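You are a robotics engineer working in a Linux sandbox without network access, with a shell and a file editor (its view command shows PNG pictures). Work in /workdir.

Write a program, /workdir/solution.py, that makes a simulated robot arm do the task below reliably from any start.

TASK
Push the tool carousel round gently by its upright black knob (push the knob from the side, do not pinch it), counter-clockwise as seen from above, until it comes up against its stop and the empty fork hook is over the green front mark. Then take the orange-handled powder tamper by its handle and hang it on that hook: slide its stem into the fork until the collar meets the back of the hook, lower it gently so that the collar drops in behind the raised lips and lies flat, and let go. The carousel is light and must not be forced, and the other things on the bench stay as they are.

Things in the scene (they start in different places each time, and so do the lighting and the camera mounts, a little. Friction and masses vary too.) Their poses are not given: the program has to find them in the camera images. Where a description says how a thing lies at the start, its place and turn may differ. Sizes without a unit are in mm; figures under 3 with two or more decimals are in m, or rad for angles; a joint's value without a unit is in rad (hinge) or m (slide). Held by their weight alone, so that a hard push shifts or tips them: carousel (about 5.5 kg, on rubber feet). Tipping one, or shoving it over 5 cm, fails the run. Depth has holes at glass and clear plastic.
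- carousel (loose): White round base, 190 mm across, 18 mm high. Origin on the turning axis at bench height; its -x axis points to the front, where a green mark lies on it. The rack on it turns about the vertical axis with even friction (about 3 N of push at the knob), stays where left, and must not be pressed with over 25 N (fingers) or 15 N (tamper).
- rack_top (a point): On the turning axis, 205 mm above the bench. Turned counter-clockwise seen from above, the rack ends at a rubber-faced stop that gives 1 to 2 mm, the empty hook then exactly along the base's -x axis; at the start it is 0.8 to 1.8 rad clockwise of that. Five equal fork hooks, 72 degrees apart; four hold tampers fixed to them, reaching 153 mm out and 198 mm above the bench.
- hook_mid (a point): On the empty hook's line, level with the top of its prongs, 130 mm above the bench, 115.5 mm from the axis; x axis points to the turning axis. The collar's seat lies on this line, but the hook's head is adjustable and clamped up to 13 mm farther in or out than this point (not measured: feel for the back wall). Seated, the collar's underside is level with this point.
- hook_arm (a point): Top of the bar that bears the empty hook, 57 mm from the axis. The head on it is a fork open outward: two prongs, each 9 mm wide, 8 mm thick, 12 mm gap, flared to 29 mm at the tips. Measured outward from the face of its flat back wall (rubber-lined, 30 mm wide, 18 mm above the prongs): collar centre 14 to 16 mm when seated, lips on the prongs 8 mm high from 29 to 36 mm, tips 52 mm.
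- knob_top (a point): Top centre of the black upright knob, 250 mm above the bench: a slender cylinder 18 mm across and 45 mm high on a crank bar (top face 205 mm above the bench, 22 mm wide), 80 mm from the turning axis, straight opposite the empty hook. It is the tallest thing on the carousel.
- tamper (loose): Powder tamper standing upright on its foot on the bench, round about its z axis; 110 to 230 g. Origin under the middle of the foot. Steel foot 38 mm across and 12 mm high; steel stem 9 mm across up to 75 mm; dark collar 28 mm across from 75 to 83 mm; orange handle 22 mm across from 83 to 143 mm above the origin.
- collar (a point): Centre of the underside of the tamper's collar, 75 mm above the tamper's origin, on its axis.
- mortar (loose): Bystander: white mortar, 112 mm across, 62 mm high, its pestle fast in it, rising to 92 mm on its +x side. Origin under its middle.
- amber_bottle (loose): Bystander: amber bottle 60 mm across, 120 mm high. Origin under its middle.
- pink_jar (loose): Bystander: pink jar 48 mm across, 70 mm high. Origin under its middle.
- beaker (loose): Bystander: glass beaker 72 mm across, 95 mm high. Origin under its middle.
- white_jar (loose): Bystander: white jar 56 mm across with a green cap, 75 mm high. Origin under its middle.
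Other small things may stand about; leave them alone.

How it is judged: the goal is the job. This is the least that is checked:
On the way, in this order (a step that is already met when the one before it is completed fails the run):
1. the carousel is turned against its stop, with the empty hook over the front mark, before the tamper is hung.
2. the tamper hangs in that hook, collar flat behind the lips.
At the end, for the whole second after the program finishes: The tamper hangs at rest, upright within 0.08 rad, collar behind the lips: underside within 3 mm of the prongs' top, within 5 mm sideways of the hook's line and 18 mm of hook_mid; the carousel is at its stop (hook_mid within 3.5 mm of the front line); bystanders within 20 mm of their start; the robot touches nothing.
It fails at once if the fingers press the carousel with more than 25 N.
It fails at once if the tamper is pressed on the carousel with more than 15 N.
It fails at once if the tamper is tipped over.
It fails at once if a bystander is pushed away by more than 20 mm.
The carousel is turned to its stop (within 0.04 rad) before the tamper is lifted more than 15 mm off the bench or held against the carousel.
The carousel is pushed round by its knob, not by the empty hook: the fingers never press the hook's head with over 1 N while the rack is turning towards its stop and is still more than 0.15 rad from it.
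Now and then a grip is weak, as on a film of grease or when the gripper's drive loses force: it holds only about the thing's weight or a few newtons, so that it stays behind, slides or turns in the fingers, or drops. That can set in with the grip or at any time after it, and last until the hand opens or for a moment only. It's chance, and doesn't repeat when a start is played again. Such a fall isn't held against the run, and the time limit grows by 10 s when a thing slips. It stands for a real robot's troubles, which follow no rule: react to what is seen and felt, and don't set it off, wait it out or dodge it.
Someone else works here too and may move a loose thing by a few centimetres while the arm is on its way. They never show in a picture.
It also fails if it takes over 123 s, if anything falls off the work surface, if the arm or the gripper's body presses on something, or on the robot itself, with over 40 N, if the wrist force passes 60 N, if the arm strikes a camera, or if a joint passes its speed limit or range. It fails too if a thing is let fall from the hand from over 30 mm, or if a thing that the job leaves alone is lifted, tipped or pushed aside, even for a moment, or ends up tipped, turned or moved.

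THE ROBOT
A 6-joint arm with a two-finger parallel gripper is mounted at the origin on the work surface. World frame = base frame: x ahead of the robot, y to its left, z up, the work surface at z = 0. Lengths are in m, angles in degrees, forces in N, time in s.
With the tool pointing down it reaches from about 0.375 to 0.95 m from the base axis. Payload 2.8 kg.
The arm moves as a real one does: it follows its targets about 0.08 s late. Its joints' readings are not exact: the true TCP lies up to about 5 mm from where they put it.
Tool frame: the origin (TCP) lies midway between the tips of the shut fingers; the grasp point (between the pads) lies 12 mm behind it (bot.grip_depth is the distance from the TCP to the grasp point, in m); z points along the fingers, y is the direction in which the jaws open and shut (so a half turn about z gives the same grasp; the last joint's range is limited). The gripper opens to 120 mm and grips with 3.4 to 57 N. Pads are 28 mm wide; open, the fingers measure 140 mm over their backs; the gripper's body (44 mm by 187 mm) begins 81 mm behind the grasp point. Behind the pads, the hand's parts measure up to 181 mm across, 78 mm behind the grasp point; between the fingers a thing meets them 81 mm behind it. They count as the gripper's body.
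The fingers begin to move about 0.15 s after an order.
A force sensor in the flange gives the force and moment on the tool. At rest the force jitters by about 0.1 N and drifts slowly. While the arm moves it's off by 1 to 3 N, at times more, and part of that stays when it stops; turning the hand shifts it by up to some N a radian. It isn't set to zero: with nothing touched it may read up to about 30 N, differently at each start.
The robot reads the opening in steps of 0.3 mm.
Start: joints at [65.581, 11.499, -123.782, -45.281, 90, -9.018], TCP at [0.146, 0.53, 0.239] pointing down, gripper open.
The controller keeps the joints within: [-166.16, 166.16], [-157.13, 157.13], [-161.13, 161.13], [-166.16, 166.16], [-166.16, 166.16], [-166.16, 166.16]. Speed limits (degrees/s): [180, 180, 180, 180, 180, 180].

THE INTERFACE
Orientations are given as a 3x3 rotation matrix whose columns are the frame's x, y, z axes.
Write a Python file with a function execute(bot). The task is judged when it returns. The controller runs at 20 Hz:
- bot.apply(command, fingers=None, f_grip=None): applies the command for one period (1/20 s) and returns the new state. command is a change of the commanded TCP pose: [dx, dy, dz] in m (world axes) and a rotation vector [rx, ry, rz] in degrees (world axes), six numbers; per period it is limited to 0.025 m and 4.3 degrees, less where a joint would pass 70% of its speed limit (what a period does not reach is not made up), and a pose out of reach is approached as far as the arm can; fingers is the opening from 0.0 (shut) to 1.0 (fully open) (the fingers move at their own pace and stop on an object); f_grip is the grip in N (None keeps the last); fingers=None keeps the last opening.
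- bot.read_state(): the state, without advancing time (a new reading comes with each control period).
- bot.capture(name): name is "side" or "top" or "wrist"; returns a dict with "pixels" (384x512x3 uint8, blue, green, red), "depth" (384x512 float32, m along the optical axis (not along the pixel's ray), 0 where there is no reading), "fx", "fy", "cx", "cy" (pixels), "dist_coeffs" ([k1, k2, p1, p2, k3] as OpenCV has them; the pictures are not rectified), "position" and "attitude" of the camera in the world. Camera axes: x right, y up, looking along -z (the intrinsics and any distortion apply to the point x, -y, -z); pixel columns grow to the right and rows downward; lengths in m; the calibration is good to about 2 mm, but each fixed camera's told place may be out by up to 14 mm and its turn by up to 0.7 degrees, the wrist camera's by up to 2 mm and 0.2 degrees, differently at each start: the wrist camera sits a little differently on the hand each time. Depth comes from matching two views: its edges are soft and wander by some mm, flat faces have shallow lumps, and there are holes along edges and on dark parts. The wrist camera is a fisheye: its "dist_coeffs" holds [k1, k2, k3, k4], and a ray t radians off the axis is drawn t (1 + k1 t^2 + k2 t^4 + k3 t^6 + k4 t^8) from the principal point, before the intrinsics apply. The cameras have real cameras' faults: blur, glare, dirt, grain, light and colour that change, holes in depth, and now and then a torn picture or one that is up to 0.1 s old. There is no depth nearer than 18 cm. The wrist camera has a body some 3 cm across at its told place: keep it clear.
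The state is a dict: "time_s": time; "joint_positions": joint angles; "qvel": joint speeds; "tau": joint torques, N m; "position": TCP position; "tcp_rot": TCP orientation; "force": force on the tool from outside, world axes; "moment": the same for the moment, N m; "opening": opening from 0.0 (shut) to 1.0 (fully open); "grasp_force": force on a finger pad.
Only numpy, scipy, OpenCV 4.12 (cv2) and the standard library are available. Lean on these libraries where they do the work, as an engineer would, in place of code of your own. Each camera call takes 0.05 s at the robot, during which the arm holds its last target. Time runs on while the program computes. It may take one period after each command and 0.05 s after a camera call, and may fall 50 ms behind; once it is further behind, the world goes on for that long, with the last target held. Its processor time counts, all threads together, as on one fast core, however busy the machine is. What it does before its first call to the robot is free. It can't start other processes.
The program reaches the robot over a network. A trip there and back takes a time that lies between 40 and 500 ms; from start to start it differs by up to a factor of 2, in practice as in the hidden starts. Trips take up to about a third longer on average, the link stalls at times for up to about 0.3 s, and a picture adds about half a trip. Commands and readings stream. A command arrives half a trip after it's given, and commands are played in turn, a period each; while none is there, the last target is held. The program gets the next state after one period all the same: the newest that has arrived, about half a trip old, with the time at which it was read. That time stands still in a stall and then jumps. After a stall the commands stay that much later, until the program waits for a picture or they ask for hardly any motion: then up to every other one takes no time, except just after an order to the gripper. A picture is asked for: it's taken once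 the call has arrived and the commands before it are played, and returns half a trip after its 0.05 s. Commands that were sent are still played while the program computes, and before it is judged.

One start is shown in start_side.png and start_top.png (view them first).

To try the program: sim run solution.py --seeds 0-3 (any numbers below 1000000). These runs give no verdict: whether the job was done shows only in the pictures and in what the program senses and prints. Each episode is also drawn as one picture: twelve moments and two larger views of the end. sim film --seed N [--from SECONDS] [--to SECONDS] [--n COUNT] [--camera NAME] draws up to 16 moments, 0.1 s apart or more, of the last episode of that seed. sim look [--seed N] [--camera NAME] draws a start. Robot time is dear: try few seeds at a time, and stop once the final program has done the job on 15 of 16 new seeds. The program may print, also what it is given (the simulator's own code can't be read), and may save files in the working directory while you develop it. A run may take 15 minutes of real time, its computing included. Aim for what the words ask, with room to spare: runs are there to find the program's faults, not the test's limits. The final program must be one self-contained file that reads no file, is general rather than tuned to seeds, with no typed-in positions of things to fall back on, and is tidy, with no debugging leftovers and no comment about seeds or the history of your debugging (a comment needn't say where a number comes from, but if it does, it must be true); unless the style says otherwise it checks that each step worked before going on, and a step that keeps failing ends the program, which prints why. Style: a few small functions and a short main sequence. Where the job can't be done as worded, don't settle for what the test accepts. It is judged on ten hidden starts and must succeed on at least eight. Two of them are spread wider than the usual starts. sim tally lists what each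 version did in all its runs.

View /workdir/start_side.png

View /workdir/start_top.png

```bash
cd /workdir; ls -la; sim --help; sim run --help; sim look --help; sim film --help; nproc; python3 -c "import matplotlib; print(matplotlib.__version__)"
```

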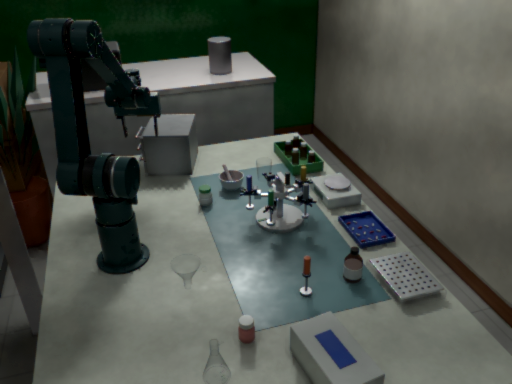

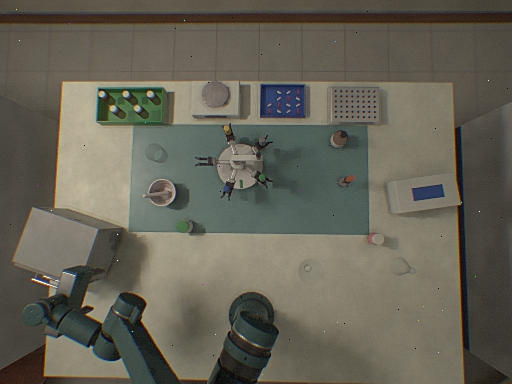

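```text
total 492
drwxr-xr-x  3 agent agent   4096 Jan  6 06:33 .
drwxr-xr-x 23 root  root    4096 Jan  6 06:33 ..
drwxr-xr-x  2 agent agent   4096 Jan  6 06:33 pics
-rw-r--r--  1 agent agent 208062 Jan  1  1970 start_side.png
-rw-r--r--  1 agent agent 279974 Jan  1  1970 start_top.png
usage: sim [-h] {run,look,film,tally} ...

positional arguments:
  {run,look,film,tally}

options:
  -h, --help            show this help message and exit
usage: sim run [-h] [--seeds SEEDS] [--film] program

positional arguments:
  program

options:
  -h, --help     show this help message and exit
  --seeds SEEDS
  --film
usage: sim look [-h] [--seed SEED] [--camera CAMERA]

options:
  -h, --help       show this help message and exit
  --seed SEED
  --camera CAMERA
usage: sim film [-h] [--seed SEED] [--from START] [--to STOP] [--n N]
                [--camera CAMERA]

options:
  -h, --help       show this help message and exit
  --seed SEED
  --from START
  --to STOP
  --n N
  --camera CAMERA
4
Traceback (most recent call last):
  File "<string>", line 1, in <module>
    import matplotlib; print(matplotlib.__version__)
    ^^^^^^^^^^^^^^^^^
ModuleNotFoundError: No module named 'matplotlib'
```

```bash
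cd /workdir; for s in 0 1 2 3 4 5; do sim look --seed $s --camera top; done; sim look --seed 0 --camera wrist; ls pics; sim tally
```

```text
picture: /workdir/pics/look_1.png
picture: /workdir/pics/look_2.png
picture: /workdir/pics/look_3.png
picture: /workdir/pics/look_4.png
picture: /workdir/pics/look_5.png
picture: /workdir/pics/look_6.png
picture: /workdir/pics/look_7.png
look_1.png
look_2.png
look_3.png
look_4.png
look_5.png
look_6.png
look_7.png
no runs yet
```

```bash
cd /workdir; python3 -c "
import cv2,numpy as np
I=[cv2.imread(f'pics/look_{i}.png') for i in range(1,7)]
print(I[0].shape)
I=[cv2.resize(i[50:290,70:450],None,fx=2,fy=2,interpolation=cv2.INTER_CUBIC) for i in I]
cv2.imwrite('/tmp/m.png',np.vstack([np.hstack(I[i:i+2]) for i in (0,2,4)]))"
```

View /tmp/m.png

View /workdir/pics/look_7.png

```text
(384, 512, 3)
```

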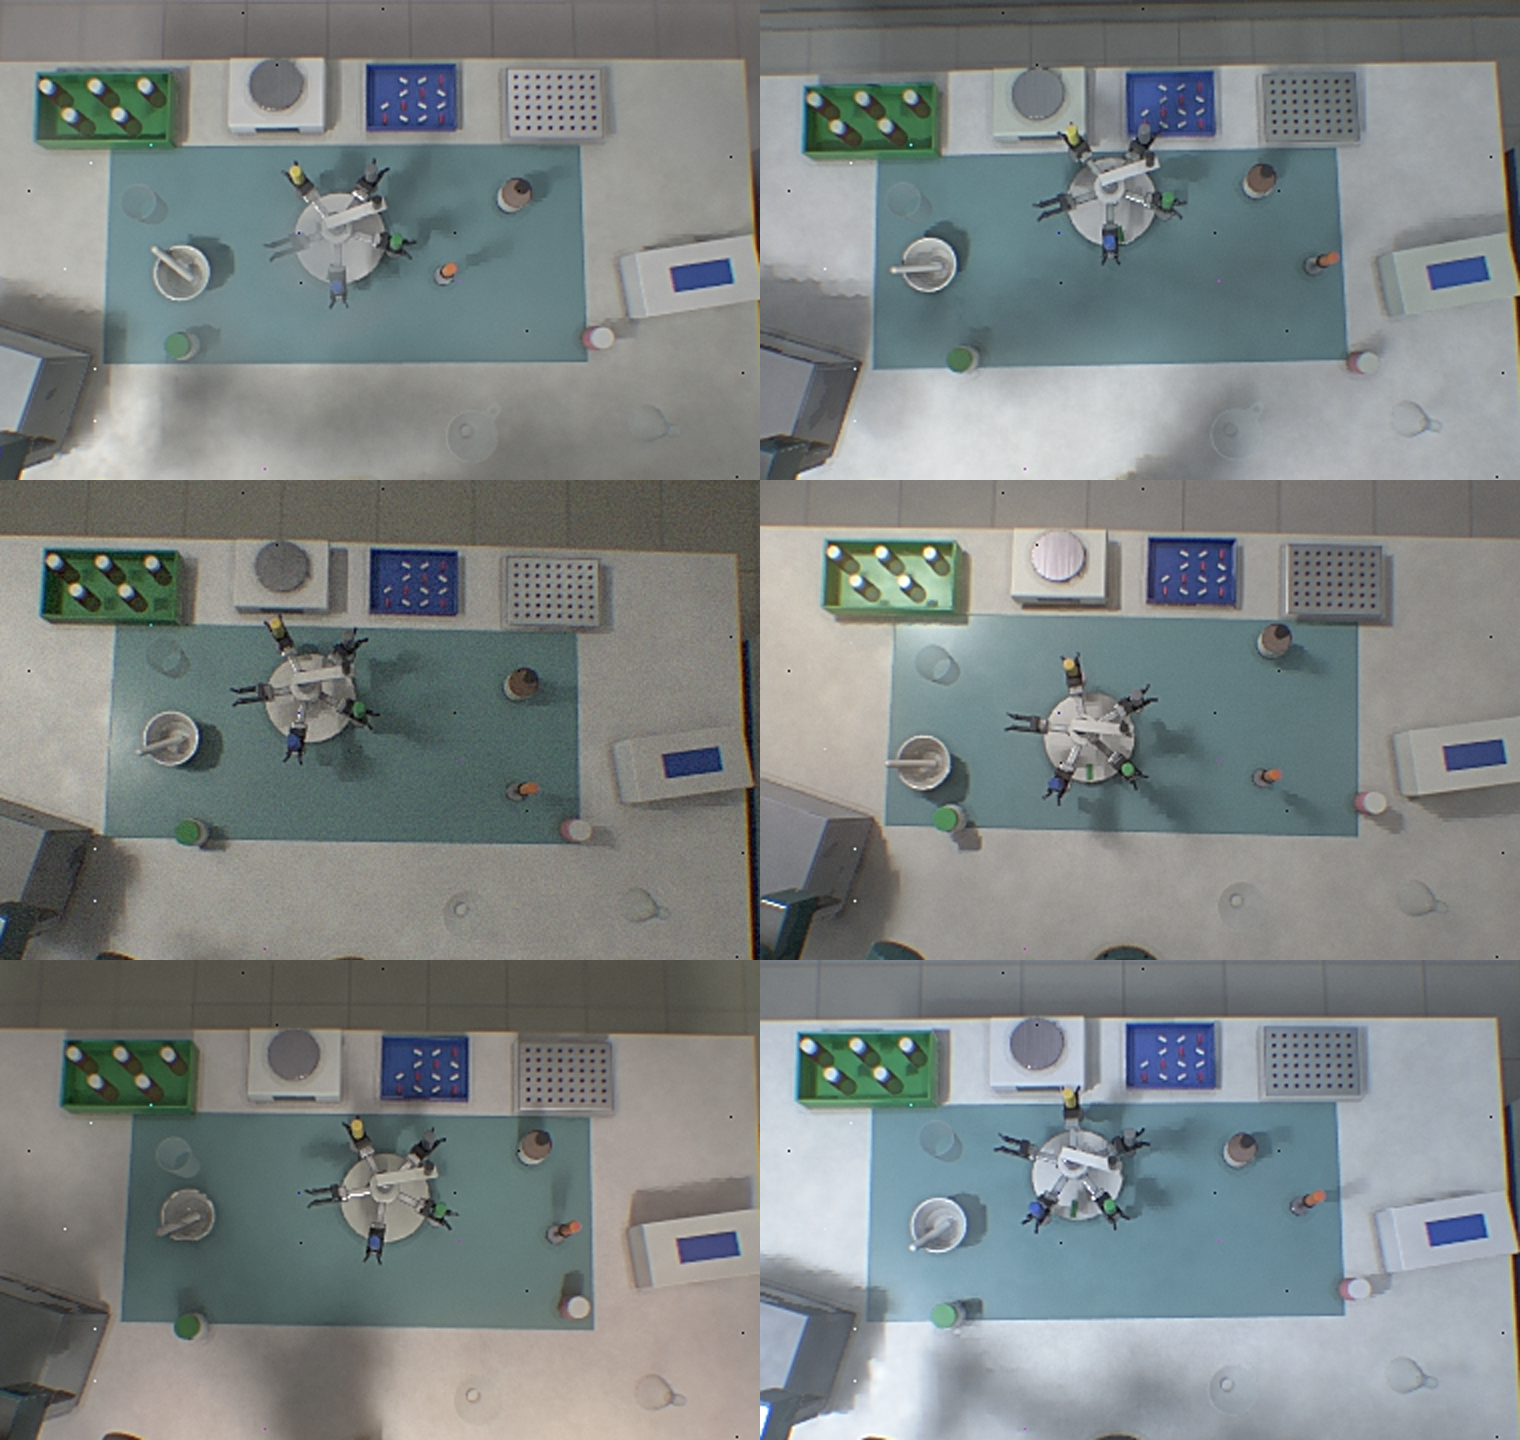

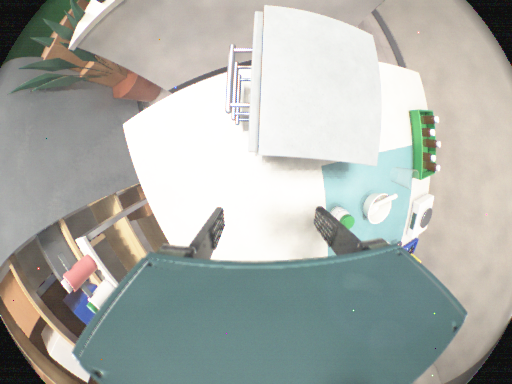

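```bash
cd /workdir; mkdir -p dev data; cat > dev/p0.py <<'E'
import numpy as np, pickle, time
def execute(bot):
    s=bot.read_state(); print(s, bot.grip_depth)
    out={}
    for n in ("top","side","wrist"):
        c=bot.capture(n); out[n]=c
        print(n,{k:v for k,v in c.items() if k not in("pixels","depth")}, bot.read_state()["time_s"])
    out['s']=s
    for i in range(6):
        print(bot.apply([0,0,0.003,0,0,0])["time_s"])
    pickle.dump(out,open(f"data/p0_{time.time():.0f}.pkl","wb"))
E
sim run dev/p0.py --seeds 0; ls data
```

```text
seed 0: ran (2.83 s)
  peaks (forces smoothed over 0.04 s; joint_speed as a share of its limit): {'wrist_N': 1.5, 'joint_speed': 0.06}
  printed:
    {'time_s': 0.0, 'joint_positions': array([  65.57967065,   11.78510941, -124.16980138,  -45.00474436,
             90.00210974,   -9.01986004]), 'qvel': array([-0.04318874,  0.80146705, -1.2801118 ,  0.94216235, -0.14236627,
           -0.00332852]), 'tau': array([ 3.58761225e-03, -2.30176679e+01,  1.52187320e+01, -3.80081888e+00,
            8.43388984e-05,  1.62212235e-03]), 'position': array([0.14395823, 0.5256499 , 0.23176885]), 'tcp_rot': array([[ 0.26550791,  0.96408407, -0.0068893 ],
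           [ 0.96396966, -0.26558419, -0.01508401],
           [-0.01637194, -0.00263616, -0.9998625 ]]), 'force': array([  6.21712401,  11.85256189, -19.84686873]), 'moment': array([ 0.31546801, -0.37685015, -0.12485042]), 'grasp_force': 0.0, 'opening': 0.9989340439706861} 0.0115
    top {'fx': 313.168, 'fy': 312.81600000000003, 'cx': 257.476, 'cy': 193.404, 'dist_coeffs': array([-0.05175,  0.06278,  0.00049,  0.00097, -0.02126]), 'position': array([ 0.38517593, -0.03913471,  1.30063062]), 'attitude': array([[-0.01303531,  0.9964376 , -0.08331984],
           [-0.999914  , -0.01286987,  0.00252243],
           [ 0.00144113,  0.08334556,  0.99651966]])} 0.25
    side {'fx': 486.6346666666667, 'fy': 486.12266666666665, 'cx': 252.25733333333332, 'cy': 194.01733333333334, 'dist_coeffs': array([0., 0., 0., 0., 0.]), 'position': array([ 0.06578525, -1.48285503,  1.03096646]), 'attitude': array([[ 0.96287831,  0.13427727, -0.23416868],
           [-0.26993041,  0.48446619, -0.83212384],
           [ 0.00171149,  0.86444324,  0.50272751]])} 0.6167
    wrist {'fx': 138.37333333333333, 'fy': 138.37333333333333, 'cx': 255.5, 'cy': 191.5, 'dist_coeffs': array([ 0.1158, -0.0274,  0.    ,  0.    ]), 'position': array([0.1496413 , 0.61204337, 0.39440524]), 'attitude': array([[ 0.96407194,  0.2521894 ,  0.0834614 ],
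           [-0.26562778,  0.9183748 ,  0.29330806],
           [-0.00267966, -0.30493973,  0.95236788]])} 1.0
    1.0833
    1.1333
    1.1917
    1.2333
    1.275
    1.3167
seed 0 drawn, picture: /workdir/pics/film_1_0.png
1 run
p0_1799217236.pkl
```

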